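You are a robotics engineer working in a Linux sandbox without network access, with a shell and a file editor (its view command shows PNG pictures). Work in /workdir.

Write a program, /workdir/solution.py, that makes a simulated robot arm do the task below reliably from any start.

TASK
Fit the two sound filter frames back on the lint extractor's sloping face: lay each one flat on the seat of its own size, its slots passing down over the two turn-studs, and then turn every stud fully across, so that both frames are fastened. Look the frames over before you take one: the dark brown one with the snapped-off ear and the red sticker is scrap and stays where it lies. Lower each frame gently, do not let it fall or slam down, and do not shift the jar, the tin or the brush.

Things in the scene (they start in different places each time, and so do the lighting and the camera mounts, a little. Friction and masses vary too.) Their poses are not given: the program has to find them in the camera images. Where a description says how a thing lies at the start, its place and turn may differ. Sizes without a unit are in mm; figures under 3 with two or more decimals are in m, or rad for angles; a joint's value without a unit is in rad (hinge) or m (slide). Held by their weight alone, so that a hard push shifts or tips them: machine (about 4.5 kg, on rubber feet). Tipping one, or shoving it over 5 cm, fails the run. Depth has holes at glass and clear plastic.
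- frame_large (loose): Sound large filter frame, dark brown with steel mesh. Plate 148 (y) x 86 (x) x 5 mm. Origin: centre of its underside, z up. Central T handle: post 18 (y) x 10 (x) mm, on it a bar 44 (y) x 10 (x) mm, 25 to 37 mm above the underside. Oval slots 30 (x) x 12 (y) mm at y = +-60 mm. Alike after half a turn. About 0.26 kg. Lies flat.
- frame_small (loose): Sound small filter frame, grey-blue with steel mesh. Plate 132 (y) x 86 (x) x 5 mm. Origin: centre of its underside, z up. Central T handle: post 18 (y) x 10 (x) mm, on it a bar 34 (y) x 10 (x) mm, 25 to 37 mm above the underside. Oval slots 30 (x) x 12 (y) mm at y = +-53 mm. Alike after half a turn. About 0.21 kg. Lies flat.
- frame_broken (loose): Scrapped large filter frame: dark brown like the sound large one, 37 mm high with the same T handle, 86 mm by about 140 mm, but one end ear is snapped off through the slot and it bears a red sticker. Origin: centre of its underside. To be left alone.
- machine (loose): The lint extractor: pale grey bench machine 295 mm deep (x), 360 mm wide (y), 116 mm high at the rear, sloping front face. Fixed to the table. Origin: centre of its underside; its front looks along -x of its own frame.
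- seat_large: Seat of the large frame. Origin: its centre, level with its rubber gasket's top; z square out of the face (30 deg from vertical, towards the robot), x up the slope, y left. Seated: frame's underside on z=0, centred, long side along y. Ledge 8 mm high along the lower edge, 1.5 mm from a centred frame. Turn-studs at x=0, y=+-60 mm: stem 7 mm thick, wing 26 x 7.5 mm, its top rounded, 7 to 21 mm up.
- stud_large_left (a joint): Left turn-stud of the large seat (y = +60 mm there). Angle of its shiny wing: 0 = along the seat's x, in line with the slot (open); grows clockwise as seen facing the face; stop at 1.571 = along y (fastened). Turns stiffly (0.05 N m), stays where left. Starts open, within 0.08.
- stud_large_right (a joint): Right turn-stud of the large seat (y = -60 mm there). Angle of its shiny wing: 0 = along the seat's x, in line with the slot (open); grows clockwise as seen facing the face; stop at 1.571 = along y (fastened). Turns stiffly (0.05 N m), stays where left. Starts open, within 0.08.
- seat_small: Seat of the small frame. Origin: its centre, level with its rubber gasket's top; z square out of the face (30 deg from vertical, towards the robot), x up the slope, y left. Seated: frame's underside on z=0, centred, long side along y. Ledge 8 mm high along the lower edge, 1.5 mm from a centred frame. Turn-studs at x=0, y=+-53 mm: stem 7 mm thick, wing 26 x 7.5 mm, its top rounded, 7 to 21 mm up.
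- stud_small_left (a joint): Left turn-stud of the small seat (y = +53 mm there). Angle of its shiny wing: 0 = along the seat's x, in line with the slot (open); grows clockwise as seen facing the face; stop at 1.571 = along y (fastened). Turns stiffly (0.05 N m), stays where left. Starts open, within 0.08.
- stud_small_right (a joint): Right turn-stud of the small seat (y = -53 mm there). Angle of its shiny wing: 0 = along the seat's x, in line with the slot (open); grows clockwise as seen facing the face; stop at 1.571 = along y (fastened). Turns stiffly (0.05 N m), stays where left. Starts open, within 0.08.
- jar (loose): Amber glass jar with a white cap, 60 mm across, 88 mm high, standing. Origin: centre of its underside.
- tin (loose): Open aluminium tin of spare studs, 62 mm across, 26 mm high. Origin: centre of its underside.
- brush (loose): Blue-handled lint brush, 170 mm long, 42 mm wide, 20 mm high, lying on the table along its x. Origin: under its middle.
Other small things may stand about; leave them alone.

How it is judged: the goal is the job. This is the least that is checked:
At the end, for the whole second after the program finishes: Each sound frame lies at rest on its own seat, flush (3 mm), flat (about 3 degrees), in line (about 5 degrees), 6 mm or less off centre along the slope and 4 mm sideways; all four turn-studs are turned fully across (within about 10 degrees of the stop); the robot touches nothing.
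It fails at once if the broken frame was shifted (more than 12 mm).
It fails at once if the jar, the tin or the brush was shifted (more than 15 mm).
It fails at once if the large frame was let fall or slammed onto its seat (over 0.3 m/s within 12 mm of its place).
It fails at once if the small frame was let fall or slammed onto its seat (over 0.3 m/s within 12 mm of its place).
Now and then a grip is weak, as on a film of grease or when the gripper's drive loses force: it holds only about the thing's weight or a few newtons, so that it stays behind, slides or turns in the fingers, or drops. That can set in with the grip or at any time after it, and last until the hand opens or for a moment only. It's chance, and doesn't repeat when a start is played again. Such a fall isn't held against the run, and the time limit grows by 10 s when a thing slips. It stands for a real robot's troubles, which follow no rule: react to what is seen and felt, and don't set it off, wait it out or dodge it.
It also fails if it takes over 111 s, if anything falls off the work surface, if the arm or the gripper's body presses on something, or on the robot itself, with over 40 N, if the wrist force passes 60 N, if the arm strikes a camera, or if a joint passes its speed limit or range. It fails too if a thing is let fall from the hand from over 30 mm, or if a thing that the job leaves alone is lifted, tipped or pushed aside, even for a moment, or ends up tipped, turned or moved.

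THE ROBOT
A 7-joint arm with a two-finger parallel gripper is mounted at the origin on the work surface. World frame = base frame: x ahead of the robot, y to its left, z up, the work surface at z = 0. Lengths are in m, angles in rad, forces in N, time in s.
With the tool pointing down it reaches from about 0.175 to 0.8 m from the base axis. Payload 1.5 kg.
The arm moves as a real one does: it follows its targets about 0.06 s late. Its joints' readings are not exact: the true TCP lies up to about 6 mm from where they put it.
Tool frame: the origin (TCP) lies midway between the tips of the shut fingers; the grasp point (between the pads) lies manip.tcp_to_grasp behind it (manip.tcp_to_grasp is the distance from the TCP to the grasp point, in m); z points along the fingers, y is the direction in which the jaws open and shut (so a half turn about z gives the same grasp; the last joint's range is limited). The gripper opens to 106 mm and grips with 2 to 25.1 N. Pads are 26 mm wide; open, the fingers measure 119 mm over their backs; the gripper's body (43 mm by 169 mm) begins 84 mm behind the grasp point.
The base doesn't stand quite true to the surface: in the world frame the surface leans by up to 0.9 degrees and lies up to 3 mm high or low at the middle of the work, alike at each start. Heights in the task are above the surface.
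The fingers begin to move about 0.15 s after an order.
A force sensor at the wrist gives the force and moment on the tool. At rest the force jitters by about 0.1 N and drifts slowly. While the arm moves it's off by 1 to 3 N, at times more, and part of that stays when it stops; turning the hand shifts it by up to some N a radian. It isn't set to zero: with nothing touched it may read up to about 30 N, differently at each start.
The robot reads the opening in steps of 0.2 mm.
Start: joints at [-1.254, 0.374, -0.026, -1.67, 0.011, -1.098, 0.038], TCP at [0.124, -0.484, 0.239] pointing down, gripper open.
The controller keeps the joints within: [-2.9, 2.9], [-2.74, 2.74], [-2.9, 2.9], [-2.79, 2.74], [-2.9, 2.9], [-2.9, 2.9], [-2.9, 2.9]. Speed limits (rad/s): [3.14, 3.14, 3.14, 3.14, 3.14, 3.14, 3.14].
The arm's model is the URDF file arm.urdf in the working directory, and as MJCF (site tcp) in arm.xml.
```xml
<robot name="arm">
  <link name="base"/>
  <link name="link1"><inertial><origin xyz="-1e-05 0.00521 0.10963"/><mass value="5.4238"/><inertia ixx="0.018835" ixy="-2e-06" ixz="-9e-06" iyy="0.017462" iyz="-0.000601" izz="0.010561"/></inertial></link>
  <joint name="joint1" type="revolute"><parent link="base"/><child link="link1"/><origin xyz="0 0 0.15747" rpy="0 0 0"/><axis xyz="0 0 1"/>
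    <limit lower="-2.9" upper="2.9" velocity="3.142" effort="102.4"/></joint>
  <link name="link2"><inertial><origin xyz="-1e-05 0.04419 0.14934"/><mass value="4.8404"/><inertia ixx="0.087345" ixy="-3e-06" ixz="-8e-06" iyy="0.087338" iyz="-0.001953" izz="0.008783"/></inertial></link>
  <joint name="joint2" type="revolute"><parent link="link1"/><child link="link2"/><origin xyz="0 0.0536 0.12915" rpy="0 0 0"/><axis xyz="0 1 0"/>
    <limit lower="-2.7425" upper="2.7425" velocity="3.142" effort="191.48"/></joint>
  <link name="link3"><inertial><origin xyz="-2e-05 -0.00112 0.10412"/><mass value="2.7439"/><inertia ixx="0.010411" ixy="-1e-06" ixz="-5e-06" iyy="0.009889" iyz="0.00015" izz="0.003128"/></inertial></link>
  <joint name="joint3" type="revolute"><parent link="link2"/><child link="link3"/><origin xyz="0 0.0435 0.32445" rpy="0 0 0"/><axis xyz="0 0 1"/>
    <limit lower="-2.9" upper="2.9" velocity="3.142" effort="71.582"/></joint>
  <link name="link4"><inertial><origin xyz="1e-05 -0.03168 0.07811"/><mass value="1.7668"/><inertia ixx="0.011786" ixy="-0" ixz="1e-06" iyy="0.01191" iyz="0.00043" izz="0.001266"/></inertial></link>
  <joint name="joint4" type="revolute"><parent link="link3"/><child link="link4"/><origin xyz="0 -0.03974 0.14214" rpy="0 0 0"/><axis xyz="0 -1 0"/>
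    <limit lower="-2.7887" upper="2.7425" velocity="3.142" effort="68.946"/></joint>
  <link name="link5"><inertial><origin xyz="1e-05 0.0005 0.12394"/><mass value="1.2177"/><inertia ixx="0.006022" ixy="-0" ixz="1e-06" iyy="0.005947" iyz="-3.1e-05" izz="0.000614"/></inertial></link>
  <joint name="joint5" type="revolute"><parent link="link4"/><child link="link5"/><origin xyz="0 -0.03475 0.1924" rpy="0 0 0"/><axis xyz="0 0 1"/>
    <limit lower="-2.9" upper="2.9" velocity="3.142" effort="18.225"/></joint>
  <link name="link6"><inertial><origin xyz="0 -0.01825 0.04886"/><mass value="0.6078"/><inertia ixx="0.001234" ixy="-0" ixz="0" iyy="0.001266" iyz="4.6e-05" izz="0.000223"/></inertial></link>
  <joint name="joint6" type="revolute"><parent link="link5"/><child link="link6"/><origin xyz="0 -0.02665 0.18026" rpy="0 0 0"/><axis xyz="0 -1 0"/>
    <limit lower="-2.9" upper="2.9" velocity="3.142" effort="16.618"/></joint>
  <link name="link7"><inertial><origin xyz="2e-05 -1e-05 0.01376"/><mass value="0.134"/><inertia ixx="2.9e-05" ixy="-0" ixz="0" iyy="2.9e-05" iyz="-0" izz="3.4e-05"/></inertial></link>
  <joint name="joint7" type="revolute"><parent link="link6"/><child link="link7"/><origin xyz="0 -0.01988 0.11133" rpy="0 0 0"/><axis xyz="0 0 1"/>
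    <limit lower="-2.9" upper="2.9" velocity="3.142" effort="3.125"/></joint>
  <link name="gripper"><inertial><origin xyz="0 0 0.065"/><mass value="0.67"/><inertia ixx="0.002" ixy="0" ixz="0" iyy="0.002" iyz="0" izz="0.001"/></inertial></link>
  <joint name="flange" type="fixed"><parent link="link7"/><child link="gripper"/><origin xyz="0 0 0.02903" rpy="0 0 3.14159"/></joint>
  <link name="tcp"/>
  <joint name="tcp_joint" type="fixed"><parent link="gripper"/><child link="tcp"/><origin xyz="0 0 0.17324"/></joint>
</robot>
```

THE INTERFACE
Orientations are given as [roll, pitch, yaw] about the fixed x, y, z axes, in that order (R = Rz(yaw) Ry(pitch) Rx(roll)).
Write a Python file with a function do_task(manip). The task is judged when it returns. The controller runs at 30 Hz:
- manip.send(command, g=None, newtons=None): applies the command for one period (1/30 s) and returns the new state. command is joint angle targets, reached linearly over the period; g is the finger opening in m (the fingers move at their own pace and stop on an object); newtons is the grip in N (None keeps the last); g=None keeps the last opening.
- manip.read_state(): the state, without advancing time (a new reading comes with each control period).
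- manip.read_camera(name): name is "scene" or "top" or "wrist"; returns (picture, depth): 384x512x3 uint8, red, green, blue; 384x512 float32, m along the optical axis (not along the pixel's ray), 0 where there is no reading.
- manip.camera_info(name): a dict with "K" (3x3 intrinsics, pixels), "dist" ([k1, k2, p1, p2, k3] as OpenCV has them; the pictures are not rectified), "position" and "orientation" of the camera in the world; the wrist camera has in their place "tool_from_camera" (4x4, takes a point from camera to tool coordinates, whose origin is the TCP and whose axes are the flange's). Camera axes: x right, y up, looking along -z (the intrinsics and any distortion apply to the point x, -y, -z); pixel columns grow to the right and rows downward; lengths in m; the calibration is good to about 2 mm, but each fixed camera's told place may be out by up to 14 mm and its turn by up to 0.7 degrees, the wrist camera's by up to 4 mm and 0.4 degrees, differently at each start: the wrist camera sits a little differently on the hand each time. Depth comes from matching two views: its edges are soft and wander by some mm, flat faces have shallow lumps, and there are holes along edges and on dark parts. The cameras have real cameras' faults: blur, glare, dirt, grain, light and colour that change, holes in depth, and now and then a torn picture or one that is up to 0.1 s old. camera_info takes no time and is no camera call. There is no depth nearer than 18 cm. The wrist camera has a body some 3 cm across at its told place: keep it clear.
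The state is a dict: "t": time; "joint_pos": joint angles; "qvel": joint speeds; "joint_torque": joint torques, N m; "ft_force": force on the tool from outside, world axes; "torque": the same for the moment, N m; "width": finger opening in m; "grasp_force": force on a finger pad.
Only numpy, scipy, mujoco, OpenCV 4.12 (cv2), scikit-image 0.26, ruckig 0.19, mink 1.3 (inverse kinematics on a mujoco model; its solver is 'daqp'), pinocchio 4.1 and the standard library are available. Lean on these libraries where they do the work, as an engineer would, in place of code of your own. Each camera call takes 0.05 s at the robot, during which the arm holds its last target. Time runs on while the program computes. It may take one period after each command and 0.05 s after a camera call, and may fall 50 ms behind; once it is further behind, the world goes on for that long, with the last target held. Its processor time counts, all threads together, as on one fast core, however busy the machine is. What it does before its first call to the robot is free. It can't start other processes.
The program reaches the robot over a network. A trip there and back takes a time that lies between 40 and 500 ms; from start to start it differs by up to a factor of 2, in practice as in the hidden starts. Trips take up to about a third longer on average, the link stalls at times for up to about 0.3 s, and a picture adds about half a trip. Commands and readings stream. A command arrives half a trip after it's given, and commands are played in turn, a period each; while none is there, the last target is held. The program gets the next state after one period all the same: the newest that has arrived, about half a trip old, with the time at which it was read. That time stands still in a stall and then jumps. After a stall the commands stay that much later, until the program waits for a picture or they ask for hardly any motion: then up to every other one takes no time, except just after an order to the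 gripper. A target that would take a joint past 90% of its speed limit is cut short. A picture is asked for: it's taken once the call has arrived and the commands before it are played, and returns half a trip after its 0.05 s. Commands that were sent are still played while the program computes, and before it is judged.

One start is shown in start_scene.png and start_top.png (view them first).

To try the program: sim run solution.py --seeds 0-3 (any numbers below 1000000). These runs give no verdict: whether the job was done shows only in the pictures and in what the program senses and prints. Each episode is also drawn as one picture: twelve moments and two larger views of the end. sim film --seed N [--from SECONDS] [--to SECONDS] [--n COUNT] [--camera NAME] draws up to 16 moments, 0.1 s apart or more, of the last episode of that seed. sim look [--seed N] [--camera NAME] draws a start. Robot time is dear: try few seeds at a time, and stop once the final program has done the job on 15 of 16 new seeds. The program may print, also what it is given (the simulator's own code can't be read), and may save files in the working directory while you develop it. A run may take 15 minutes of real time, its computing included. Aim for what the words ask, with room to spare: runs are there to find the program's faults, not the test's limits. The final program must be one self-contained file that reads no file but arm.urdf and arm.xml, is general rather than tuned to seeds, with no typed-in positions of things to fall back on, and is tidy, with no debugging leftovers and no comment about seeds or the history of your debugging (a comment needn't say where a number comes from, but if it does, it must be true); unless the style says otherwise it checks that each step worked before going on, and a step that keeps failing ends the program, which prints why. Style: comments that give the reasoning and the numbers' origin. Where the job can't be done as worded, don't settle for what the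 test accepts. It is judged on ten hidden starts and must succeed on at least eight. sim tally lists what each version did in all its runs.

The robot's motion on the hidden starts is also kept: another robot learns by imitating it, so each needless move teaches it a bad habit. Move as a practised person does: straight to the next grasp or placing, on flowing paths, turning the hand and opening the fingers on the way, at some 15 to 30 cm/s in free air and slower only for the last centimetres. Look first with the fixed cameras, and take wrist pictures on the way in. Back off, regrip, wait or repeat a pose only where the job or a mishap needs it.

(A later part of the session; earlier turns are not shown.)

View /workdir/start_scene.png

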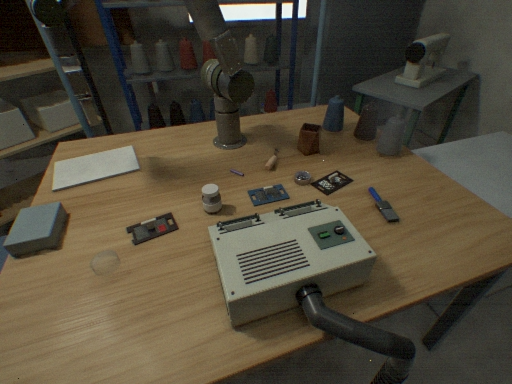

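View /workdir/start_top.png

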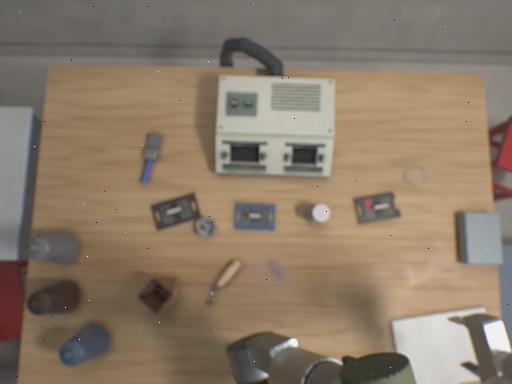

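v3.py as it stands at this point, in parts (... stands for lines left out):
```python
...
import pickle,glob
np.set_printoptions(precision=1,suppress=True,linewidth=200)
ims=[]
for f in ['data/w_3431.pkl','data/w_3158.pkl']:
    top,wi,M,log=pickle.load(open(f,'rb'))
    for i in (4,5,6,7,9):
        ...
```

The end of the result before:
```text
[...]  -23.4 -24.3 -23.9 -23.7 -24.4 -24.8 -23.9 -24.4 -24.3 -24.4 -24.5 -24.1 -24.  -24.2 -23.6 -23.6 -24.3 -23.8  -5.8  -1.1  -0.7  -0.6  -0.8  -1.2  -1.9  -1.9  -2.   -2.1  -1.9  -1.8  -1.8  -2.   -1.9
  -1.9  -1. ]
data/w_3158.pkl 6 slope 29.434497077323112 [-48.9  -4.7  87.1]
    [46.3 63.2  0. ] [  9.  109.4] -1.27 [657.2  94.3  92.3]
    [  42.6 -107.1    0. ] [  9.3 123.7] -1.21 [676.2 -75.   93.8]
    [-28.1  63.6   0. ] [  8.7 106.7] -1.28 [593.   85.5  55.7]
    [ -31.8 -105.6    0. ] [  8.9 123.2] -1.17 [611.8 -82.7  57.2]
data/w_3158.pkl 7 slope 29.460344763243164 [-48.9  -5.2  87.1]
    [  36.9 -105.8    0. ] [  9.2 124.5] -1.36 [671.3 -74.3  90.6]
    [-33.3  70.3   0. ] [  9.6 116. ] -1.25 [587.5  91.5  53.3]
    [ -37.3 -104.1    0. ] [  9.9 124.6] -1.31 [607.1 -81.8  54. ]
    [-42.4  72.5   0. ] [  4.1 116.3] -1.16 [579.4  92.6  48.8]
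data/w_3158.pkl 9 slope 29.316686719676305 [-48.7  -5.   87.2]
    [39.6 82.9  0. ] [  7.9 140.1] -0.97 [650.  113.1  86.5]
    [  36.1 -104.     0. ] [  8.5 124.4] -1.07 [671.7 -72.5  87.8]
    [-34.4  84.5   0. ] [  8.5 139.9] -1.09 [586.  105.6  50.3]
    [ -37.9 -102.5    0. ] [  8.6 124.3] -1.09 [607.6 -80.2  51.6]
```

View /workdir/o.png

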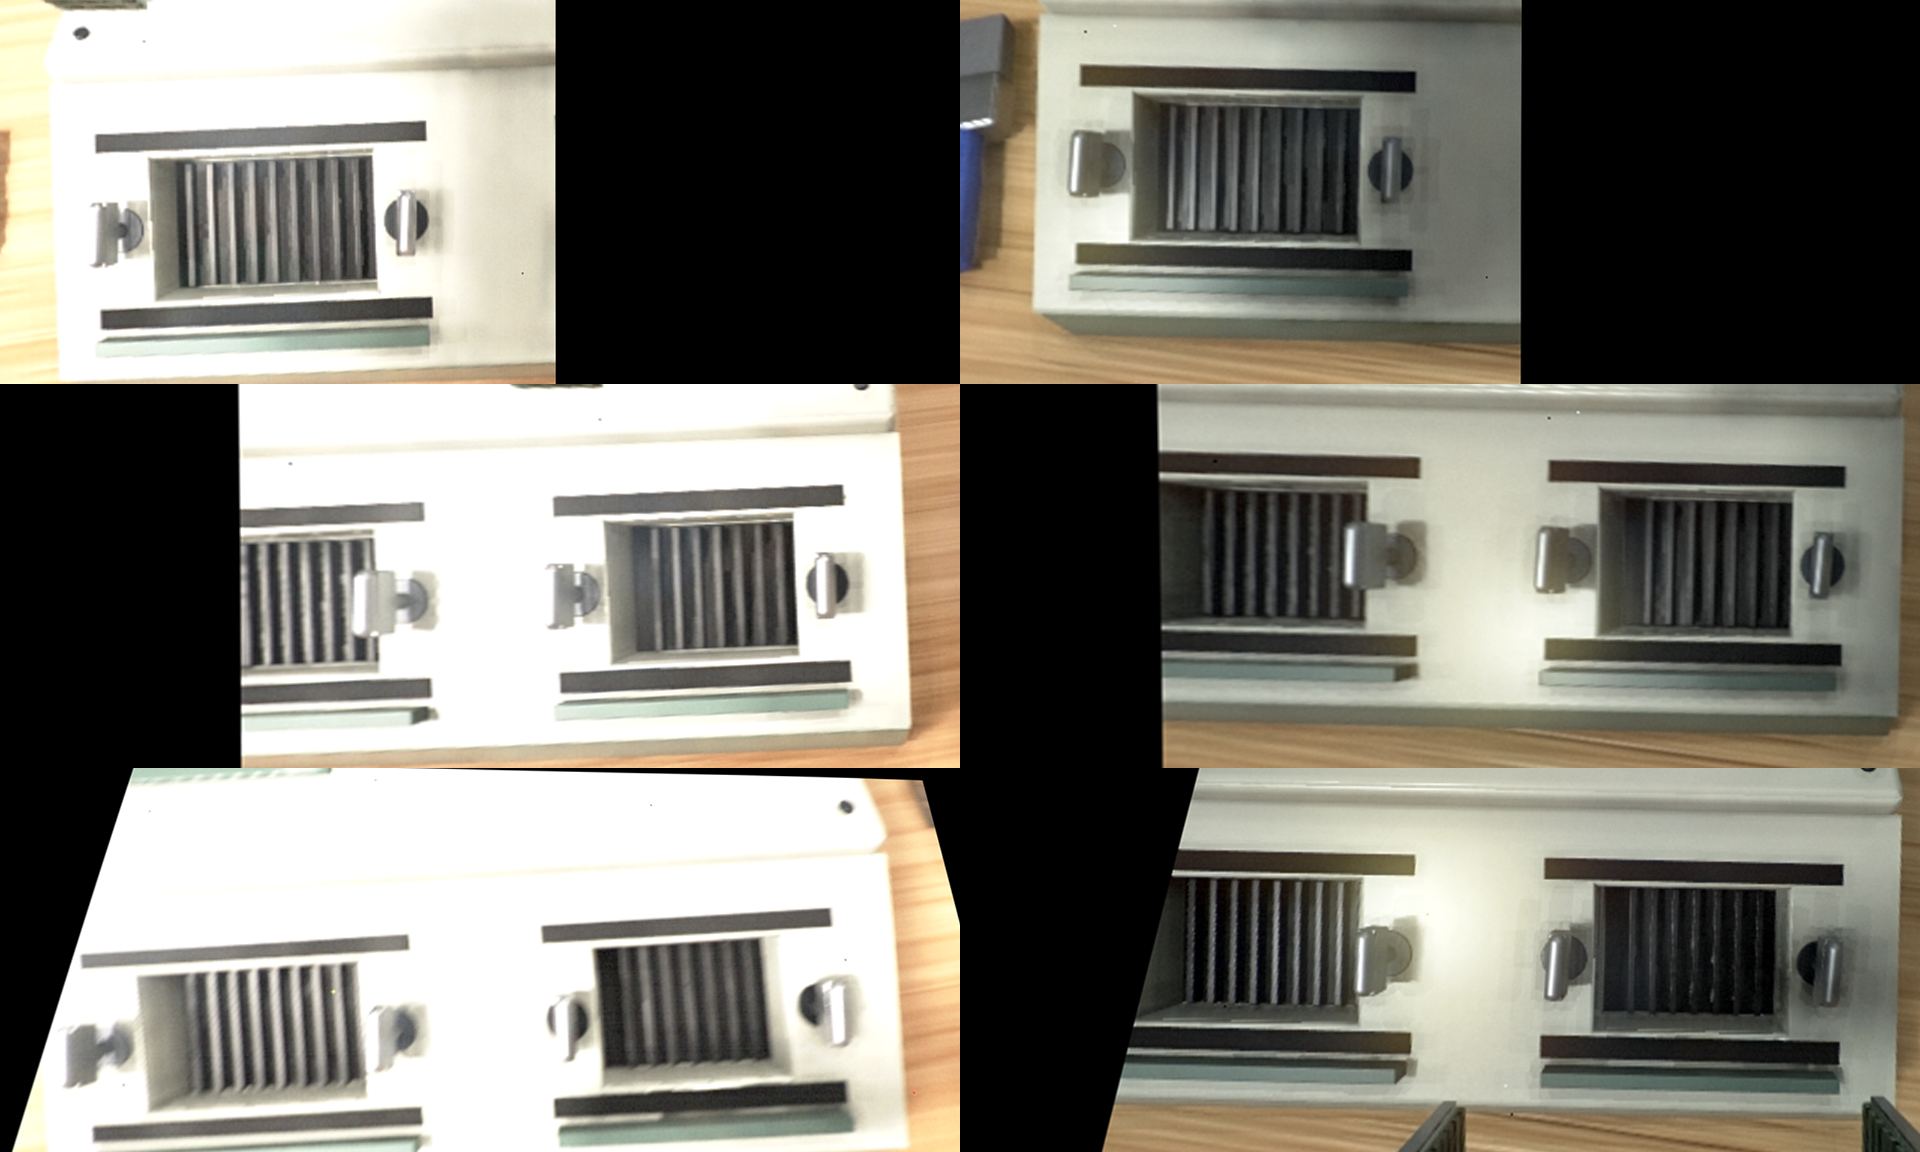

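```bash
cd /workdir; cat > solution.py <<'E'
"""Fit the two sound filter frames on the lint extractor and fasten their studs.

The top camera gives rough places (good to 1-2 cm).  Everything that needs
millimetres is measured by the wrist camera shortly before it is used, by
fitting the parts' known edges to the picture.  The slots clear the studs by
only 2 mm, less than the arm's and the camera mount's errors, so the frame in
the hand and its seat are measured in one and the same picture: those errors
then cancel, except over the last 11 cm of travel.

Units are m, rad, N, s.  Poses are 4x4 matrices.  Sizes come from the task's
description unless a comment says that they were measured.
"""
from collections import namedtuple

import cv2
import mink
import mujoco
import numpy as np
import ruckig
from numpy.linalg import inv, norm
from scipy import ndimage
from scipy.spatial.transform import Rotation

cv2.setNumThreads(1)  # all threads' processor time is charged to the robot's clock

# ---------------------------------------------------------------- the parts

# seat_y: the seat's place across the machine's face, measured in wrist pictures.
Size = namedtuple("Size", "name half_length stud_y half_bar seat_y")
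LARGE = Size("large", 0.074, 0.060, 0.022, 0.089)
SMALL = Size("small", 0.066, 0.053, 0.017, -0.097)
HALF_WIDTH, PLATE, HANDLE_TOP, HANDLE_THICK = 0.043, 0.005, 0.037, 0.010
WING_TOP, WING_THICK = 0.021, 0.0075
SLOPE = np.radians(30)
SEAT_X, SEAT_Z = -0.098, 0.075  # both seats in the machine's frame, measured
GASKET_THICK = 0.0013  # above the painted face, measured with wrist depth

# ------------------------------------------------------------- how to move

DT = 1 / 30
FAST, NEAR, CREEP = 0.28, 0.10, 0.02  # free air; last centimetres; slots over studs
TURN_RATE = 1.6  # half the joints' speed limit
CLEAR = 0.13  # height that passes the tallest loose thing, the 88 mm jar, even tilted
HANDLE_GRIP_Z = 0.012  # fingertips 7 mm above the plate: pads hold both bar and post
WING_GRIP_Z = 0.010  # fingertips 5 mm above the plate, 11 mm of the wing in the pads
HANDLE_OPENING, WING_OPENING = 0.040, 0.022
HANDLE_FORCE = 20.0
# Turning needs about 3 N on the pads (0.05 N m over the wing).  A light grip
# lets the jaws give way if the hand's axis is a little off the stud's.
WING_FORCE = 9.0
TRIES = 4


class Failure(Exception):
    """A step that cannot be completed; the message says why."""


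class Dropped(Exception):
    """The frame has left the fingers."""


# ------------------------------------------------------------------ geometry

def pose(rotation=np.eye(3), position=(0, 0, 0)):
    T = np.eye(4)
    T[:3, :3], T[:3, 3] = rotation, position
    return T


def shift(x=0.0, y=0.0, z=0.0):
    return pose(position=(x, y, z))


def turn(axis, angle):
    return pose(Rotation.from_euler(axis, angle).as_matrix())


def apply(T, points):
    return np.asarray(points) @ T[:3, :3].T + T[:3, 3]


def tilted_to(normal):
    """The smallest turn that takes z to the given direction."""
    return pose(Rotation.align_vectors([normal], [[0, 0, 1]])[0].as_matrix())


def tilt_of(T):
    return np.arccos(np.clip(T[2, 2], -1, 1))


def facing_like(T, other):
    """T or its half turn (frames are alike in both), whichever is nearer to other."""
    return T if T[:3, 0] @ other[:3, 0] >= 0 else T @ turn("z", np.pi)


def fit_plane(points, tolerances):
    """Pose of the dominant plane near z = const, by ever tighter least squares."""
    A = np.c_[points[:, :2], np.ones(len(points))]
    c = np.array([0, 0, np.median(points[:, 2])])
    for tolerance in tolerances:
        near = np.abs(A @ c - points[:, 2]) < tolerance
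        c = np.linalg.lstsq(A[near], points[near, 2], rcond=None)[0]
    return shift(z=c[2]) @ tilted_to([-c[0], -c[1], 1])


# The hand pointing into a part's z, jaws along the part's y / along its x.
JAWS_ALONG_Y = turn("x", np.pi)
JAWS_ALONG_X = JAWS_ALONG_Y @ turn("z", np.pi / 2)
OPENCV_AXES = np.diag([1.0, -1, -1, 1])


# -------------------------------------------------------------------- vision

class View:
    """A picture, its depth, and the camera's pose T (OpenCV axes)."""

    def __init__(self, rgb, depth, info, T):
        self.rgb, self.depth, self.T = rgb, depth, T
        self.K, self.dist = np.asarray(info["K"]), np.asarray(info["dist"])
        self.smooth = cv2.GaussianBlur(rgb.astype(np.float32), (0, 0), 0.7)
        self.free = np.zeros(depth.shape, np.uint8)  # 1 where nothing is known to hide the scene
        self.free[4:-4, 4:-4] = 1

    def project(self, points):
        # Written out because cv2.projectPoints also builds a Jacobian, which is
        # too slow for whole images; r2 is capped as the model folds back outside.
        c = apply(inv(self.T), points)
        z = np.maximum(c[..., 2], 0.01)
        x, y = c[..., 0] / z, c[..., 1] / z
        k1, k2, p1, p2, k3 = self.dist
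        r2 = np.minimum(x * x + y * y, 1.4)
        radial = 1 + r2 * (k1 + r2 * (k2 + r2 * k3))
        u = x * radial + 2 * p1 * x * y + p2 * (r2 + 2 * x * x)
        v = y * radial + 2 * p2 * x * y + p1 * (r2 + 2 * y * y)
        return np.stack([u, v], -1) * np.diag(self.K)[:2] + self.K[:2, 2]

    def cloud(self, step):
        """The points that have a depth reading, from every step-th pixel."""
        v, u = np.nonzero(self.depth[::step, ::step])
        v, u = v * step, u * step
        rays = cv2.undistortPoints(np.c_[u, v].astype(np.float32)[:, None], self.K, self.dist)[:, 0]
        return apply(self.T, np.c_[rays, np.ones(len(u))] * self.depth[v, u, None])

    def grid(self, T, xs, ys):
        """Pixels of a grid on T's xy plane; rows follow xs, columns ys."""
        X, Y = np.meshgrid(xs, ys, indexing="ij")
        return self.project(apply(T, np.stack([X, Y, 0 * X], -1)))

    def colours(self, pixels):
        return cv2.remap(self.smooth, pixels.astype(np.float32), None, cv2.INTER_LINEAR,
                         borderMode=cv2.BORDER_REPLICATE)

    def sees(self, pixels):
        return cv2.remap(self.free, pixels.astype(np.float32), None, cv2.INTER_NEAREST) > 0

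    def hide(self, points):
        """Mark what lies behind the points' convex hull, with 4 pixels to spare."""
        hull = cv2.convexHull(np.round(self.project(points)).astype(np.int32))
        cv2.fillConvexPoly(self.free, hull, 0)
        cv2.polylines(self.free, [hull], True, 0, 8)


# Points on a part's edges, the edges' directions, the directions out of the
# material, and the height of the wall under each point.
Edges = namedtuple("Edges", "points along out wall")


def edges_of(segments, spacing=0.002):
    """Edges from (start, end, out, wall) segments; corners are blurred, so left out."""
    rows = []
    for start, end, out, wall in segments:
        start, span = np.array(start), np.subtract(end, start)
        for u in np.linspace(0.0015, norm(span) - 0.0015, max(3, int(norm(span) / spacing))):
            rows.append(np.r_[start + u * span / norm(span), span / norm(span), out, wall])
    rows = np.array(rows)
    return Edges(rows[:, :3], rows[:, 3:6], rows[:, 6:9], rows[:, 9])


def rectangle(x, y, half_x, half_y, top, wall, hole=False):
    out = -1 if hole else 1
    for s in (-1, 1):
        yield (x + s * half_x, y - half_y, top), (x + s * half_x, y + half_y, top), (s * out, 0, 0), wall
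        yield (x - half_x, y + s * half_y, top), (x + half_x, y + s * half_y, top), (0, s * out, 0), wall


def frame_edges(size):
    segments = list(rectangle(0, 0, HALF_WIDTH, size.half_length, PLATE, PLATE))
    for s in (-1, 1):
        segments += rectangle(0, s * size.stud_y, 0.015, 0.006, PLATE, PLATE, hole=True)
    return edges_of(segments)


def gasket_edges(size):
    """Two black strips, measured: 8 mm wide, at x = +-37 mm, 8 mm shorter than the frame."""
    segments = []
    for s in (-1, 1):
        segments += rectangle(s * 0.037, 0, 0.004, size.half_length - 0.004, 0, GASKET_THICK)
    return edges_of(segments)


def finger_edges(opening):
    """The fingers' outline as the wrist camera sees it, in the tool frame (measured)."""
    segments = []
    for s in (-1, 1):
        y = s * opening / 2
        segments += [
            ((-0.012, y, -0.001), (0.012, y, -0.001), (0, -s, 0), 0),  # end of the pad
            ((-0.012, y, -0.002), (-0.012, y, -0.045), (0, -s, 0), 0),  # its far side
            ((0.013, y + s * 0.0065, 0), (0.013, y + s * 0.0105, -0.05), (0, s, 0), 0),  # finger's back
        ]
    return edges_of(segments, 0.001)


def search_plane(view, edges, T, reach, yaws, dark=False, cell=0.0015):
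    """Slide and turn flat edges in the plane of T; returns (score 0..1, best pose).

    With dark=True only edges that get brighter outwards count.
    """
    height = edges.points[0, 2]
    half = np.ceil(np.abs(edges.points[:, :2]).max(0) / cell).astype(int) + 1
    n = int(reach / cell)
    cells = tuple((np.round(edges.points[:, :2] / cell).astype(int) + half).T)
    kernels = np.zeros((2, *(2 * half + 1)), np.float32)
    for axis in (0, 1):
        np.add.at(kernels[axis], cells, edges.out[:, axis] if dark else np.abs(edges.out[:, axis]))
    best = (-1.0, T)
    for yaw in yaws:
        turned = T @ turn("z", yaw)
        pixels = view.grid(turned @ shift(z=height), *[np.arange(-h - n, h + n + 1) * cell for h in half])
        image, seen = np.log(view.colours(pixels) + 25), view.sees(pixels)
        score = 0
        for axis in (0, 1):
            step = cv2.Sobel(image, cv2.CV_32F, axis, 1 - axis, scale=0.25)
            step = step.mean(2) if dark else np.abs(step).max(2)
            # Saturating, so that a long faint edge beats a short strong one.
            step = (step / (np.abs(step) + 0.2) * seen).astype(np.float32)
            score = score + cv2.matchTemplate(step, kernels[axis], cv2.TM_CCORR) / len(edges.points)
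        i, j = np.unravel_index(score.argmax(), score.shape)
        if score[i, j] > best[0]:
            best = (float(score[i, j]), turned @ shift((i - n) * cell, (j - n) * cell))
    return best


# seen / found: per edge point, whether it is in sight / lies on an edge of the picture.
Fit = namedtuple("Fit", "T seen found")


def support(fit, part=True):
    """Share of the visible edge points (of a part of the model) that were found."""
    return (fit.found & part).sum() / max((fit.seen & part).sum(), 1)


def fit_edges(view, edges, T0, sigmas, dark=False, reaches=(5, 3, 2, 2)):
    """Refine a pose until the model's edges lie on the picture's.

    sigmas: how far T0 is trusted along and about its own axes.  A seventh
    unknown grows the outline evenly, as blur and overexposure do; without it
    they would be read as a change of distance.
    """
    def moved(x):
        return T0 @ pose(Rotation.from_rotvec(x[3:6]).as_matrix(), x[:3])

    x = np.zeros(7)
    prior = np.diag(1 / np.r_[sigmas, 0.5] ** 2)
    for reach in reaches:
        T = moved(x)
        # Where a wall faces the camera, the outline is at the wall's foot.
        points = edges.points.copy()
        points[:, 2] -= edges.wall * (np.sum((apply(inv(T), view.T[:3, 3]) - points) * edges.out, 1) > 0)
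        at = view.project(apply(T, points))
        along = view.project(apply(T, points + 1e-4 * edges.along)) - at
        along /= norm(along, axis=1, keepdims=True) + 1e-12
        out = along[:, ::-1] * [1, -1]
        out *= np.sign(np.sum(out * (view.project(apply(T, points + 1e-4 * edges.out)) - at), 1))[:, None]

        # Find the steepest step across each edge point, to a fraction of a pixel.
        offsets = np.arange(-reach - 1, reach + 1.01, 0.5)
        line = at[:, None] + (offsets + x[6])[:, None] * out[:, None]
        profile = sum(view.colours(line + k * along[:, None]) for k in (-1, 0, 1)) / 3
        step = profile[:, 2:] - profile[:, :-2]
        step = step.mean(2) if dark else norm(step, axis=2) / np.sqrt(3)
        k = step[:, 1:-1].argmax(1) + 1
        before, peak, after = (step[np.arange(len(k)), k + d] for d in (-1, 0, 1))
        offset = offsets[k + 1] + x[6] + 0.25 * np.clip(
            (after - before) / np.maximum(2 * peak - before - after, 1e-6), -1, 1)
        seen = view.sees(at[None])[0]
        contrast = peak / (profile.mean((1, 2)) + 25)
        usable = seen & (peak >= np.maximum(before, after)) & (contrast > 0.04)

        # Reweighted least squares; 0.5 pixel is taken as a point's error.
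        J = np.c_[np.transpose([np.sum((view.project(apply(moved(x + 1e-5 * e), points)) - at) * out, 1) / 1e-5
                                for e in np.eye(7)[:6]]), np.ones(len(k))]
        target = offset - x[6] + J @ x
        for scale in np.geomspace(reach, 0.25 * reach, 5):
            weight = usable * np.minimum(contrast / 0.15, 1) / (1 + ((target - J @ x) / scale) ** 2) / 0.5 ** 2
            x = np.linalg.solve(J.T @ (weight[:, None] * J) + prior, J.T @ (weight * target))
    return Fit(moved(x), seen, usable & (np.abs(target - J @ x) < 1.0))


# ---------------------------------------------- rough places, from the top camera

def level(view):
    """Correct a fixed camera's told pose so that the table it sees is z = 0."""
    points = view.cloud(4)
    points = points[(np.abs(points[:, 2]) < 0.05) & (norm(points[:, :2], axis=1) < 0.9)]
    view.T = inv(fit_plane(points, (0.03, 0.015, 0.008, 0.006))) @ view.T


def find_machine(view):
    """Pose of the one raised thing with the machine's 295 x 360 mm footprint, or None."""
    cell, span = 0.004, 1.2
    points = view.cloud(1)
    points = points[(points[:, 2] > 0.035) & (points[:, 2] < 0.135) & (norm(points[:, :2], axis=1) < span)]
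    raised = np.zeros((int(2 * span / cell) + 1,) * 2, np.uint8)
    raised[tuple(((points[:, :2] + span) / cell).astype(int).T)] = 1
    raised = ndimage.binary_fill_holes(cv2.morphologyEx(raised, cv2.MORPH_CLOSE, np.ones((3, 3))))
    # Opening with an 84 mm disc takes off the hose.
    raised = cv2.morphologyEx(raised.astype(np.uint8), cv2.MORPH_OPEN,
                              cv2.getStructuringElement(cv2.MORPH_ELLIPSE, (21, 21)))
    labels, count = ndimage.label(raised)
    for label in range(1, count + 1):
        cells = np.argwhere(labels == label)
        centre, sides, _ = cv2.minAreaRect(cells.astype(np.float32))
        if np.abs(np.sort(sides) * cell - [0.295, 0.360]).max() > 0.05:
            continue
        # The face's fall gives the front; it is steadier than the ragged outline.
        centre = (np.array(centre) + 0.5) * cell - span
        body = points[labels[tuple(((points[:, :2] + span) / cell).astype(int).T)] == label]
        face = body[(body[:, 2] > 0.05) & (body[:, 2] < 0.10)]
        across = np.linalg.eigh(np.cov(face[:, :2].T))[1][:, 0]
        back = across * np.sign(across @ (centre - face[:, :2].mean(0)))
        return shift(*centre) @ turn("z", np.arctan2(back[1], back[0]))
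    return None


def sticker(view, T):
    """How much redder than the rest a frame's reddest 2 cm2 are (log of red over green)."""
    patch = view.colours(view.grid(T @ shift(z=PLATE), np.arange(-0.033, 0.034, 0.003),
                                   np.arange(-0.045, 0.046, 0.003))) + 8
    red = np.log(patch[..., 0] / patch[..., 1]).ravel()
    return np.sort(red)[-22] - np.median(red)


def find_frames(view, machine):
    """Rough poses of up to three frame-shaped patches on the table, best first.

    The plates are too thin for this camera's depth.  They are both darker and
    less orange than the wood; glare spoils the one cue, tinted light the other.
    """
    cell = 0.004
    xs, ys = np.arange(0.1, 0.85, cell), np.arange(-0.7, 0.7, cell)  # the arm's reach in front
    image = view.colours(view.grid(shift(z=PLATE), xs, ys)) + 4
    X, Y = np.meshgrid(xs, ys, indexing="ij")
    local = apply(inv(machine), np.stack([X, Y, 0 * X], -1))
    table = (np.abs(local[..., 0] - 0.015) > 0.165) | (np.abs(local[..., 1]) > 0.19)
    filled = np.where(table[..., None], image, np.median(image[table], 0))
    wood = cv2.medianBlur(np.clip(filled, 1, 255).astype(np.uint8), 61).astype(np.float32)
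    ratio = np.log(image / wood)
    unlike = (0.6 * np.clip((ratio[..., 2] - ratio[..., 0]) / 0.3, 0, 1)
              + 0.4 * np.clip(-ratio[..., 0] / 0.6, 0, 1)) * table
    unlike = unlike.astype(np.float32)

    def mean_over(mask):
        return cv2.filter2D(unlike, -1, (mask / mask.sum()).astype(np.float32))

    u, v = np.mgrid[-26:27, -26:27] * cell
    score, yaw_at = np.full(X.shape, -1.0), np.zeros(X.shape)
    for yaw in np.radians(np.arange(-90, 90, 7.5)):
        x, y = u * np.cos(yaw) + v * np.sin(yaw), v * np.cos(yaw) - u * np.sin(yaw)
        outside = np.maximum(np.abs(x) - HALF_WIDTH, np.abs(y) - 0.070)
        # Both long rims must be there, which the narrow brush cannot offer.
        rims = [mean_over((outside < 0) & (s * x > 0.02)) for s in (-1, 1)]
        match = ((np.minimum(*rims) + mean_over(outside < 0)) / 2
                 - mean_over((outside > 0.004) & (outside < 0.02)))
        yaw_at[match > score] = yaw
        score = np.maximum(score, match)

    points = view.cloud(2)
    frames = []
    while len(frames) < 3 and score.max() > 0.25:
        i, j = np.unravel_index(score.argmax(), score.shape)
        heights = points[norm(points[:, :2] - [xs[i], ys[j]], axis=1) < 0.06, 2]
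        if len(heights) and np.percentile(heights, 80) < 0.025:  # flat, unlike cones and boxes
            frames.append(shift(xs[i], ys[j]) @ turn("z", yaw_at[i, j]))
        score[np.hypot(X - xs[i], Y - ys[j]) < 0.085] = -1
    return frames


# --------------------------------------------- exact places, from the wrist camera

def is_whole(fit, size):
    """Whether a frame's outline was found along both sides and at both ends."""
    points = frame_edges(size).points
    parts = [s * points[:, 0] > HALF_WIDTH - 0.001 for s in (-1, 1)]
    parts += [s * points[:, 1] > size.stud_y - 0.007 for s in (-1, 1)]
    return support(fit) > 0.55 and all(support(fit, part) > 0.3 for part in parts)


def fit_frame(view, size, guess, reach, yaws, tilt_sigma):
    edges = frame_edges(size)
    _, T = search_plane(view, edges, guess, reach, yaws)
    return fit_edges(view, edges, T, [0.01, 0.01, 0.005, tilt_sigma, tilt_sigma, 0.1])


def frame_on_table(view, guess):
    """(size, pose) of the sound frame near the guess, or None."""
    points = apply(inv(guess), view.cloud(4))
    points = points[(norm(points[:, :2], axis=1) < 0.2) & (np.abs(points[:, 2]) < 0.02)]
    if len(points) < 200:
        return None
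    table = guess @ fit_plane(points, (0.008, 0.004, 0.002, 0.0015))
    fits = {size: fit_frame(view, size, table, 0.035, np.radians(np.arange(-12, 13, 3)), 0.003)
            for size in (LARGE, SMALL)}
    size = max(fits, key=lambda s: support(fits[s]))
    if not is_whole(fits[size], size) or sticker(view, fits[size].T) > 0.35:
        return None
    return size, fits[size].T


def frame_anywhere(view, size, around):
    """Pose of a fallen frame, lying at any slant with its handle up, or None.

    Every flat patch in the depth picture is tried as the plate's top.
    """
    points = view.cloud(3)
    points = points[norm(points[:, :2] - around[:2], axis=1) < 0.2]
    edges, rng, best = frame_edges(size), np.random.default_rng(0), None
    for _ in range(7):
        if len(points) < 150:
            break
        # RANSAC on triples of neighbouring points, so that small patches are hit too.
        planes = []
        for seed in points[rng.integers(len(points), size=40)]:
            patch = points[norm(points - seed, axis=1) < 0.02]
            normal = np.linalg.eigh((patch - patch.mean(0)).T @ (patch - patch.mean(0)))[1][:, 0]
            planes.append(np.abs((points - patch.mean(0)) @ normal) < 0.0018)
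        member = max(planes, key=np.sum)
        patch, points = points[member], points[~member]
        normal = np.linalg.eigh(np.cov(patch.T))[1][:, 0]
        if abs(normal[2]) < 0.5:
            continue
        plane = shift(*patch.mean(0)) @ tilted_to(normal * np.sign(normal[2])) @ shift(z=-PLATE)
        _, T = search_plane(view, edges, plane, 0.15, np.radians(np.arange(0, 180, 6)), cell=0.003)
        fit = fit_frame(view, size, T, 0.008, np.radians([-3, 0, 3]), 0.05)
        fit = fit_edges(view, edges, fit.T, [0.01, 0.01, 0.01, 0.05, 0.05, 0.1])
        if (is_whole(fit, size) and sticker(view, fit.T) < 0.35 and has_handle(view, size, fit.T)
                and (best is None or fit.found.sum() > best.found.sum())):
            best = fit
    return None if best is None else best.T


def has_handle(view, size, T):
    """Whether depth shows the handle's bar where a frame at T would have it."""
    points = apply(inv(T @ shift(z=HANDLE_TOP)), view.cloud(1))
    return np.all(np.abs(points) < [0.007, size.half_bar, 0.007], axis=1).sum() > 40


def frame_in_hand(view, size, guess):
    """Pose of the held frame, or None.  Flat pads let it only slide and swing in their plane."""
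    edges, pivot = frame_edges(size), shift(z=0.025)
    sigmas = [0.004, 0.01, 0.01, 0.1, 0.008, 0.015]

    def fit_from(swing, sag):
        T = guess @ shift(z=-sag) @ pivot @ turn("x", swing) @ inv(pivot)
        return fit_edges(view, edges, search_plane(view, edges, T, 0.012, [0])[1], sigmas)

    fit = fit_from(0, 0)
    if support(fit) < 0.7:
        fit = max([fit] + [fit_from(swing, sag) for swing in np.radians([-24, -16, -8, 0, 8, 16, 24])
                           for sag in (0.003, 0.014)], key=support)
    return fit.T if is_whole(fit, size) else None


def find_seat(view, size, guess):
    """Pose of a seat from its gaskets, or None.  Depth gives the face's tilt."""
    points = apply(inv(guess), view.cloud(3))
    points = points[(np.abs(points[:, 0]) < 0.05) & (np.abs(points[:, 1] + size.seat_y) < 0.165)
                    & (np.abs(points[:, 2]) < 0.018)]
    if len(points) < 200:
        return None
    face = guess @ fit_plane(points, (0.006, 0.003, 0.0015, 0.001, 0.001)) @ shift(z=GASKET_THICK)
    edges = gasket_edges(size)
    _, T = search_plane(view, edges, face, 0.033, np.radians(np.arange(-4.5, 5, 1.5)), dark=True)
    fit = fit_edges(view, edges, T, [0.01, 0.01, 0.004, 0.002, 0.002, 0.05], dark=True)
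    # The strips' ends alone fix the place sideways, so both must have been found.
    ends = [fit.found[s * edges.out[:, 1] > 0].sum() for s in (-1, 1)]
    return fit.T if support(fit) > 0.7 and min(ends) >= 2 else None


def wing_turn(view, stud):
    """Angle (0..pi/2) between a stud's wing and the seat's x, from depth; None if unseen."""
    points = apply(inv(stud), view.cloud(1))
    points = points[(norm(points[:, :2], axis=1) < 0.018) & (np.abs(points[:, 2] - 0.019) < 0.005)]
    if len(points) < 60:
        return None
    spread, axes = np.linalg.eigh(np.cov(points[:, :2].T))
    if spread[1] < 0.006 ** 2 or spread[1] < 4 * spread[0]:  # glare has left only a stump
        return None
    return np.arctan2(abs(axes[1, 1]), abs(axes[0, 1]))


# ------------------------------------------------------------------- the arm

# A straight move to a pose; the next one sets in when `blend` metres are left.
Leg = namedtuple("Leg", "T speed blend", defaults=(FAST, 0.0))


def progress(length, angle, speed):
    """Jerk-limited progress from 0 to 1 of one leg, a value per period."""
    length, angle = max(length, 1e-4), max(angle, 1e-4)
    request, trajectory = ruckig.InputParameter(1), ruckig.Trajectory(1)
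    request.current_position, request.target_position = [0.0], [1.0]
    request.max_velocity = [min(speed / length, TURN_RATE / angle)]
    # Under a tenth of g, so that carrying adds little to the load on the grip.
    acceleration = min(0.9 / length, 6.0 / angle)
    request.max_acceleration, request.max_jerk = [acceleration], [acceleration / 0.15]
    ruckig.Ruckig(1).calculate(request, trajectory)
    times = np.minimum(np.arange(1, trajectory.duration / DT + 1) * DT, trajectory.duration)
    return np.array([trajectory.at_time(t)[0][0] for t in times])


def flowing_path(start, legs):
    """Poses, a period apart, of overlapping legs: the overlap rounds the corners."""
    parts, previous, begin = [], start, 0
    for leg in legs:
        offset = leg.T[:3, 3] - previous[:3, 3]
        spin = Rotation.from_matrix(leg.T[:3, :3] @ previous[:3, :3].T).as_rotvec()
        s = progress(norm(offset), norm(spin), leg.speed)
        parts.append((begin, s, offset, spin))
        left = (1 - s) * max(norm(offset), 0.02 * norm(spin))  # 2 cm: the fingers' radius
        begin += int(np.sum(left > leg.blend + 1e-9)) + 1
        previous = leg.T
    steps = np.arange(max(begin + len(s) for begin, s, _, _ in parts))
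    path = np.tile(start, (len(steps), 1, 1))
    for begin, s, offset, spin in parts:
        s = np.interp(steps - begin, np.arange(len(s)), s, left=0)[:, None]
        path[:, :3, 3] += s * offset
        path[:, :3, :3] = Rotation.from_rotvec(s * spin).as_matrix() @ path[:, :3, :3]
    return path


class Arm:
    def __init__(self, manip):
        model = mujoco.MjModel.from_xml_path("arm.xml")
        self.kinematics = mink.Configuration(model)
        self.reach = mink.FrameTask("tcp", "site", position_cost=1.0, orientation_cost=0.3)
        # Over the sloping face the wrist is almost straight, where joints 5 and
        # 7 would spin against each other.  Holding joint 5 near zero makes the
        # elbow swing instead.
        self.posture = mink.PostureTask(model, cost=[0, 0, 0.002, 0, 0.004, 0, 0], gain=0.1)
        self.posture.set_target(np.zeros(7))
        self.limits = [mink.ConfigurationLimit(model, min_distance_from_limits=0.05)]
        self.manip = manip
        self.state = manip.read_state()
        self.q = np.array(self.state["joint_pos"])
        self.target = self.tool_at(self.q)
        self.wrist_info = manip.camera_info("wrist")
        self.camera = np.asarray(self.wrist_info["tool_from_camera"]) @ OPENCV_AXES

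    def tool_at(self, q):
        self.kinematics.update(q)
        return self.kinematics.get_transform_frame_to_world("tcp", "site").as_matrix()

    def tool(self):
        return self.tool_at(self.state["joint_pos"])

    def force(self):
        return np.array(self.state["ft_force"])

    def step(self, T, opening=None, newtons=None):
        self.kinematics.update(self.q)
        self.reach.set_target(mink.SE3.from_matrix(T))
        for _ in range(2):
            self.kinematics.integrate_inplace(
                mink.solve_ik(self.kinematics, [self.reach, self.posture], 1.0, "daqp", 1e-7,
                              limits=self.limits), 1.0)
        change = self.kinematics.q - self.q
        if norm(self.tool_at(self.q + change)[:3, 3] - T[:3, 3]) > 0.005:
            raise Failure("a pose on the way is out of the arm's reach")
        # A step too big for 80% of the joints' speed limit is spread over more periods.
        periods = int(np.abs(change).max() / (0.8 * 3.14 * DT)) + 1
        for _ in range(periods):
            self.q = self.q + change / periods
            self.state = self.manip.send(self.q, opening, newtons)
        self.target = T

    def hold(self, periods, opening=None, newtons=None):
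        for _ in range(periods):
            self.state = self.manip.send(self.q, opening, newtons)

    def move(self, legs, opening=None, stop=None):
        """Follow the legs; returns False if stop() or a collision cut the move short."""
        rest = self.force()
        for T in flowing_path(self.target, legs):
            before = self.target
            self.step(T, opening)
            # 20 N: well over the sensor's error in motion, a third of the wrist's limit.
            if norm(self.force() - rest) > 20 and self.pushing(before, rest):
                return False
            if stop is not None and stop():
                self.brake(before)
                return False
        return True

    def pushing(self, before, rest):
        """Whether the last step went against the force (and not away from it)."""
        return (self.target[:3, 3] - before[:3, 3]) @ (self.force() - rest) < 0

    def brake(self, before):
        """Come to rest along the line of travel at about 2 m/s2."""
        stride = self.target[:3, 3] - before[:3, 3]
        periods = int(norm(stride) / (2.0 * DT * DT))
        for k in range(periods, 0, -1):
            self.step(shift(*stride * k / (periods + 1)) @ self.target)

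    def close(self, newtons):
        """Close the jaws until they stand still; returns the opening."""
        start, widths = self.state["width"], []
        for _ in range(60):
            self.hold(1, 0.0, newtons)
            widths.append((self.state["t"], self.state["width"]))
            # Judged by the readings' own clock, which stands still when the link stalls.
            earlier = [w for t, w in widths if t <= self.state["t"] - 0.06]
            if earlier and earlier[-1] < start - 0.002 and abs(earlier[-1] - widths[-1][1]) < 0.0003:
                break
        return self.state["width"]

    def release(self, opening):
        """Open the jaws and wait until they are seen to have let go."""
        start = self.state["width"]
        for _ in range(45):
            self.hold(1, opening)
            if self.state["width"] > min(start + 0.004, opening - 0.001):
                return
        raise Failure("the gripper does not open")

    def look(self, settle=5):
        """A wrist view.  Settling covers the arm's 0.06 s lag and a picture 0.1 s old."""
        self.hold(settle)
        rgb, depth = self.manip.read_camera("wrist")
        self.state = self.manip.read_state()
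        view = View(rgb, depth, self.wrist_info, self.tool() @ self.camera)
        y = self.state["width"] / 2
        for s in (-1, 1):
            view.hide(apply(self.tool(), [(x, s * (y + dy), z) for x in (-0.014, 0.014)
                                          for z, back in ((0, 0.007), (-0.09, 0.016)) for dy in (0, back)]))
        return view

    def calibrate_camera(self):
        """Find the wrist camera's true place (told to 4 mm) from the fingers in its view."""
        for _ in range(TRIES):
            view = View(*self.manip.read_camera("wrist"), self.wrist_info, self.camera)
            edges = finger_edges(self.state["width"])
            fits = [fit_edges(view, edges, shift(x, y), [0.004] * 3 + [1e-5] * 3, reaches=(6, 3, 2))
                    for x in (-0.003, 0.003) for y in (-0.003, 0.003)]
            fit = max(fits, key=support)
            if support(fit) > 0.55:
                self.camera = inv(fit.T) @ self.camera
                return
        raise Failure("the wrist camera does not show the fingers")


# ------------------------------------------------------------------- the job

class Job:
    def __init__(self, manip):
        self.arm = Arm(manip)
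        self.manip = manip
        self.seats = {}
        self.way_out = []  # legs that take the hand clear of what it last worked on

    def say(self, text):
        print(f"{self.arm.state['t']:5.1f} s  {text}")

    def travel(self, legs, opening=None):
        """Move with an empty hand, flowing on from the last step's way out."""
        legs, self.way_out = self.way_out + legs, []
        if not self.arm.move(legs, opening):
            self.arm.move([Leg(self.arm.target @ shift(z=-0.02), NEAR)])
            raise Failure("the hand ran into something")

    def survey(self):
        """Find the machine and the frames; returns the frames' rough poses, the scrap one last."""
        info = self.manip.camera_info("top")
        T = pose(Rotation.from_euler("xyz", info["orientation"]).as_matrix(), info["position"])
        for attempt in range(TRIES):
            view = View(*self.manip.read_camera("top"), info, T @ OPENCV_AXES)
            level(view)
            machine = find_machine(view)
            frames = [] if machine is None else find_frames(view, machine)
            if len(frames) == 3 or (len(frames) == 2 and attempt == TRIES - 1):
                break
        else:
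            raise Failure("the top camera does not show the machine and the frames")
        for size in (LARGE, SMALL):
            self.seats[size] = machine @ shift(SEAT_X, size.seat_y, SEAT_Z) @ turn("y", -SLOPE)
        frames.sort(key=lambda T: sticker(view, T))
        return sorted(frames[:2], key=lambda T: norm(T[:2, 3] - self.arm.target[:2, 3])) + frames[2:]

    def handle_grip(self, frame):
        """The frame (or its half turn) and the hand's pose in it for a grip across the bar.

        Of the two equal grips, take the one that keeps the last joint well inside
        its range, and of those the one that needs less turning.
        """
        frame = facing_like(frame, self.seats[LARGE])
        options = []
        for half_turn in (0, np.pi):
            grip = shift(z=HANDLE_GRIP_Z) @ JAWS_ALONG_X @ turn("z", half_turn)
            T = frame @ grip
            # With the hand down, joint 7 is the base's bearing less the hand's heading.
            joint7 = (np.arctan2(T[1, 3], T[0, 3]) - np.arctan2(T[1, 0], T[0, 0]) + np.pi) % (2 * np.pi) - np.pi
            options.append((abs(joint7) > 2.55, abs(joint7 - self.arm.q[6]), half_turn, grip))
        return frame, min(options)[-1]

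    def inspect(self, guess):
        """Look a frame over from above; returns (size, pose), or None if it is not sound."""
        guess, grip = self.handle_grip(guess)
        # 15 mm back from the handle, so that the fingers hide none of the plate.
        self.travel([Leg(guess @ shift(z=CLEAR - HANDLE_GRIP_Z) @ grip @ shift(x=-0.015))], HANDLE_OPENING)
        for attempt in range(3):
            found = frame_on_table(self.arm.look(0 if attempt else 5), guess)
            if found:
                return found
        return None

    def pick(self, frame):
        """Grip the handle; returns the frame's pose in the tool frame."""
        arm = self.arm
        frame = facing_like(frame, self.seats[LARGE])
        grip = shift(z=HANDLE_GRIP_Z) @ JAWS_ALONG_X
        if (frame @ grip)[:3, 0] @ arm.target[:3, 0] < 0:
            grip = grip @ turn("z", np.pi)
        self.travel([Leg(frame @ shift(z=0.05) @ grip, FAST, 0.02), Leg(frame @ grip, NEAR)], HANDLE_OPENING)
        if abs(arm.close(HANDLE_FORCE) - HANDLE_THICK) > 0.003:
            raise Dropped
        return inv(grip)

    def carry(self, legs, stop=None):
        """Move with a frame in the hand; the jaws snap shut if it falls out."""
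        def empty():
            return self.arm.state["width"] < HANDLE_THICK / 2

        done = self.arm.move(legs, stop=lambda: empty() or (stop is not None and stop()))
        if empty():
            raise Dropped
        return done

    def sight_seat(self, size, held):
        """Measure the held frame and its seat in one picture; returns the new held pose."""
        arm = self.arm
        for attempt in range(TRIES):
            view = arm.look(0 if attempt else 5)
            if arm.state["width"] < HANDLE_THICK / 2:
                raise Dropped
            frame = frame_in_hand(view, size, arm.tool() @ held)
            if frame is None:
                continue
            view.hide(apply(frame, frame_edges(size).points))
            seat = find_seat(view, size, self.seats[size])
            if seat is not None:
                for other in self.seats:
                    self.seats[other] = seat @ shift(y=other.seat_y - size.seat_y)
                return inv(arm.tool()) @ frame
        raise Failure(f"cannot make out the {size.name} frame in the hand and its seat")

    def lower(self, size, held):
        """Lower the frame over the studs until it is felt to land; False if it catches."""
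        arm = self.arm
        # 0.3 mm up the slope: halfway between the ledge (1.5 mm) and the slots' ends (2 mm).
        seat = self.seats[size] @ shift(x=0.0003)
        free = []

        def at(height):
            return seat @ shift(z=height) @ inv(held)

        def height():
            return (inv(seat) @ arm.tool() @ held)[2, 3]

        def touching():
            # The sensor's zero wanders with the motion, so it is taken just above the studs.
            push = arm.force() @ seat[:3, 2]
            if height() > WING_TOP + 0.002:
                free.append(push)
                return False
            return push - np.median(free[-5:]) > 4.0

        self.carry([Leg(at(0.05), FAST, 0.03), Leg(at(WING_TOP + 0.006), NEAR, 0.002),
                    Leg(at(0.002), CREEP, 0.0005), Leg(at(-0.003), CREEP / 3)], touching)
        landed = height()
        self.say(f"{size.name} frame stopped {landed * 1000:.1f} mm above its seat")
        if landed > 0.0035:
            return False
        arm.move([Leg(at(landed), CREEP)])  # take back what was sent while the news was under way
        return True

    def place(self, size, frame, held):
        """Lift a gripped frame, carry it to its seat, lower it there and let go."""
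        arm = self.arm
        # Straight up until clear of the neighbours, or off the studs if it lies on them.
        rise = max(CLEAR - frame[2, 3], 0.045)
        legs = [Leg(frame @ shift(z=rise) @ inv(held), FAST, 0.4 * rise)]
        for _ in range(TRIES):
            # On the way in, 58 mm short of the seat and 92 mm off it, the camera
            # sees the upper gasket past the frame, and the frame is at CLEAR.
            if not self.carry(legs + [Leg(self.seats[size] @ shift(-0.058, 0, 0.092) @ inv(held))]):
                raise Failure(f"the {size.name} frame ran into something on the way")
            held = self.sight_seat(size, held)
            if self.lower(size, held):
                arm.release(HANDLE_OPENING)
                return
            legs = [Leg(self.seats[size] @ shift(z=0.05) @ inv(held), NEAR, 0.015)]
        raise Failure(f"the {size.name} frame keeps catching on the studs")

    def studs(self, size):
        """The seat's two studs, the one nearer the other seat last."""
        outward = np.sign(size.seat_y)
        return [self.seats[size] @ shift(y=s * outward * size.stud_y) for s in (1, -1)]

    def above(self, T):
        """The pose T raised along the face's normal until the fingertips clear the handle."""
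        seat = self.seats[LARGE]
        return shift(*seat[:3, 2] * (HANDLE_TOP + 0.02 - (inv(seat) @ T)[2, 3])) @ T

    def seated(self, size, settle=5):
        """The view from here if it shows the frame lying flush on its seat, else None."""
        seat = self.seats[size]
        for attempt in range(2):
            view = self.arm.look(0 if attempt else settle)
            fit = fit_frame(view, size, seat, 0.008, [0], 0.02)
            off = inv(seat) @ fit.T
            self.say(f"{size.name} frame lies at {np.round(off[:3, 3] * 1000, 1)} mm, "
                     f"tilted {np.degrees(tilt_of(off)):.1f} deg, support {support(fit):.2f}")
            if support(fit) > 0.5 and np.abs(off[:3, 3]).max() < 0.005 and tilt_of(off) < np.radians(2.5):
                return view
        return None

    def recover(self, size):
        """Find a frame that fell or lies askew; returns its pose."""
        arm = self.arm
        lost_at = arm.target[:3, 3]
        arm.release(HANDLE_OPENING)
        heading = arm.target[:2, 0] / norm(arm.target[:2, 0])
        down = turn("z", np.arctan2(heading[1], heading[0])) @ JAWS_ALONG_Y
        self.way_out = [Leg(arm.target @ shift(z=-0.04), NEAR, 0.01)]
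        for height, back in ((0.22, 0.0), (0.30, 0.08)):
            self.travel([Leg(shift(*lost_at[:2] - back * heading, height) @ down)], HANDLE_OPENING)
            for attempt in range(2):
                frame = frame_anywhere(arm.look(0 if attempt else 5), size, lost_at)
                if frame is not None:
                    return frame
        raise Failure(f"the {size.name} frame is lost, or lies with its handle down")

    def fit_on_seat(self, size, frame):
        """Bring one frame to its seat; ends above the first stud."""
        for _ in range(TRIES):
            try:
                self.place(size, frame, self.pick(frame))
                self.way_out = [Leg(self.above(self.arm.target), FAST, 0.012)]
                self.travel([Leg(self.above(self.studs(size)[0] @ JAWS_ALONG_Y))], WING_OPENING)
                if self.seated(size):
                    return
                self.say(f"the {size.name} frame is not on its seat")
            except Dropped:
                self.say(f"the {size.name} frame is not in the fingers")
            frame = self.recover(size)
        raise Failure(f"could not seat the {size.name} frame in {TRIES} tries")

    def turn_stud(self, stud, angle=0.0):
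        """Turn a wing from the given angle to its stop; returns whether it kept up with the jaws."""
        arm = self.arm
        # The hand's z points into the face, so a positive turn about it is clockwise.
        grip = stud @ shift(z=WING_GRIP_Z) @ JAWS_ALONG_Y
        start = grip @ turn("z", angle)
        legs = [] if np.allclose(arm.target, self.above(start)) else [Leg(self.above(start), FAST, 0.012)]
        self.travel(legs + [Leg(start, NEAR)], WING_OPENING)
        gripped = arm.close(WING_FORCE)
        # 2 degrees past the stop make up for the error in the seat's measured turn.
        turned = arm.move([Leg(grip @ turn("z", np.pi / 2 + np.radians(2)))])
        arm.hold(4)
        width = arm.state["width"]
        self.say(f"wing gripped at {gripped * 1000:.1f} mm, let go at {width * 1000:.1f} mm")
        arm.release(WING_OPENING)
        self.way_out = [Leg(self.above(arm.target), FAST, 0.018)]
        # A wing that lags by 5 degrees wedges the jaws about 2 mm wider than itself.
        return turned and abs(width - WING_THICK) < 0.002

    def fasten(self, size):
        """Turn both studs, check them by feel and by sight, and redo any that is short."""
        studs = self.studs(size)
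        todo = {0: 0.0, 1: 0.0}
        for _ in range(TRIES):
            felt = {i: self.turn_stud(studs[i], angle) for i, angle in todo.items()}
            over = self.seats[size] @ shift(z=0.10) @ JAWS_ALONG_X @ shift(x=-0.02)
            self.travel([Leg(over)], HANDLE_OPENING)
            view = self.seated(size)
            if view is None:
                raise Failure(f"the {size.name} frame has moved off its seat")
            todo = {}
            for i, stud in enumerate(studs):
                angle = wing_turn(view, stud)
                self.say(f"wing at {None if angle is None else np.degrees(angle)}")
                if angle is None and not felt.get(i, True):
                    todo[i] = np.pi / 4
                elif angle is not None and angle < np.radians(82):
                    todo[i] = angle
            if not todo:
                return
        raise Failure(f"a stud of the {size.name} seat does not stay across")

    def run(self):
        candidates = self.survey()
        self.arm.calibrate_camera()
        wanted = {LARGE, SMALL}
        for guess in candidates:
            found = self.inspect(guess)
            if found is None or found[0] not in wanted:
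                self.say("this is not a sound frame; leaving it")
                continue
            size, frame = found
            self.fit_on_seat(size, frame)
            self.fasten(size)
            self.say(f"{size.name} frame fastened")
            wanted.remove(size)
            if not wanted:
                return
        raise Failure("found no sound " + " or ".join(size.name for size in wanted) + " frame")


def do_task(manip):
    try:
        Job(manip).run()
    except Failure as why:
        print("Giving up:", why)
E
cat > t3.py <<'E'
from solution import *
import pickle,glob,time
np.set_printoptions(precision=2,suppress=True,linewidth=200)
def draw(v,e,f):
    im=cv2.resize(v.rgb[...,::-1],None,fx=3,fy=3,interpolation=cv2.INTER_CUBIC)
    for p,s,k in zip(v.project(apply(f.T,e.points)),f.seen,f.found):
        if s:cv2.circle(im,(int(p[0]*3+1.5),int(p[1]*3+1.5)),1,(0,255,0) if k else (0,0,255),-1)
    return im
def topview(info,a,b):
    v=View(a,b,info,pose(Rotation.from_euler("xyz", info["orientation"]).as_matrix(), info["position"])@OPENCV_AXES);level(v);return v
if __name__=='__main__':
  ims=[]
  for f in sorted(glob.glob('data/p*.pkl')):
    d=pickle.load(open(f,'rb'));t=time.time();v=topview(*d['top']);M=find_machine(v);F=find_frames(v,M)
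    print(time.time()-t,M[:2,3],np.degrees(np.arctan2(M[1,0],M[0,0])),[(T[:2,3],round(float(sticker(v,T)),2)) for T in F])
    info,im,dp=d['wrist'];v=View(im,dp,info,info['tool_from_camera']@OPENCV_AXES);e=finger_edges(.106)
    fits=[fit_edges(v,e,shift(x,y),[.004]*3+[1e-5]*3,reaches=(6,3,2)) for x in(-.003,.003) for y in (-.003,.003)]
    for ft in fits:print('   ',ft.T[:3,3]*1e3,support(ft))
    ims.append(draw(v,e,max(fits,key=support))[660:1100])
  cv2.imwrite('o.png',np.vstack(ims))
  for f in ['data/w_3431.pkl','data/w_3158.pkl']:
    top,wi,M,log=pickle.load(open(f,'rb'))
    for l in log[1:4]:
        v=View(l[1],l[2],wi,l[3]@wi['tool_from_camera']@OPENCV_AXES);t=time.time();r=frame_on_table(v,l[0][1])
        print(r and (r[0].name,r[1][:3,3]*1e3,sticker(v,r[1])),time.time()-t,sticker(v,l[0][1]),[support(fit_frame(v,s,l[0][1],.035,np.radians(np.arange(-12,13,3)),.003)) for s in (LARGE,SMALL)])
    for i in (4,5,6,7,8,9):
        l=log[i];v=View(l[1],l[2],wi,l[3]@wi['tool_from_camera']@OPENCV_AXES)
        for s in (LARGE,SMALL):
            T=find_seat(v,s,M@shift(SEAT_X,s.seat_y,SEAT_Z)@turn('y',-SLOPE))
            if T is not None:print(i,s.name,T[:3,3]*1e3,Rotation.from_matrix(T[:3,:3]).as_euler('xyz',True),[wing_turn(v,T@shift(y=k*s.stud_y)) for k in(1,-1)])
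E
python t3.py | sed 's/np.float64//g'
```

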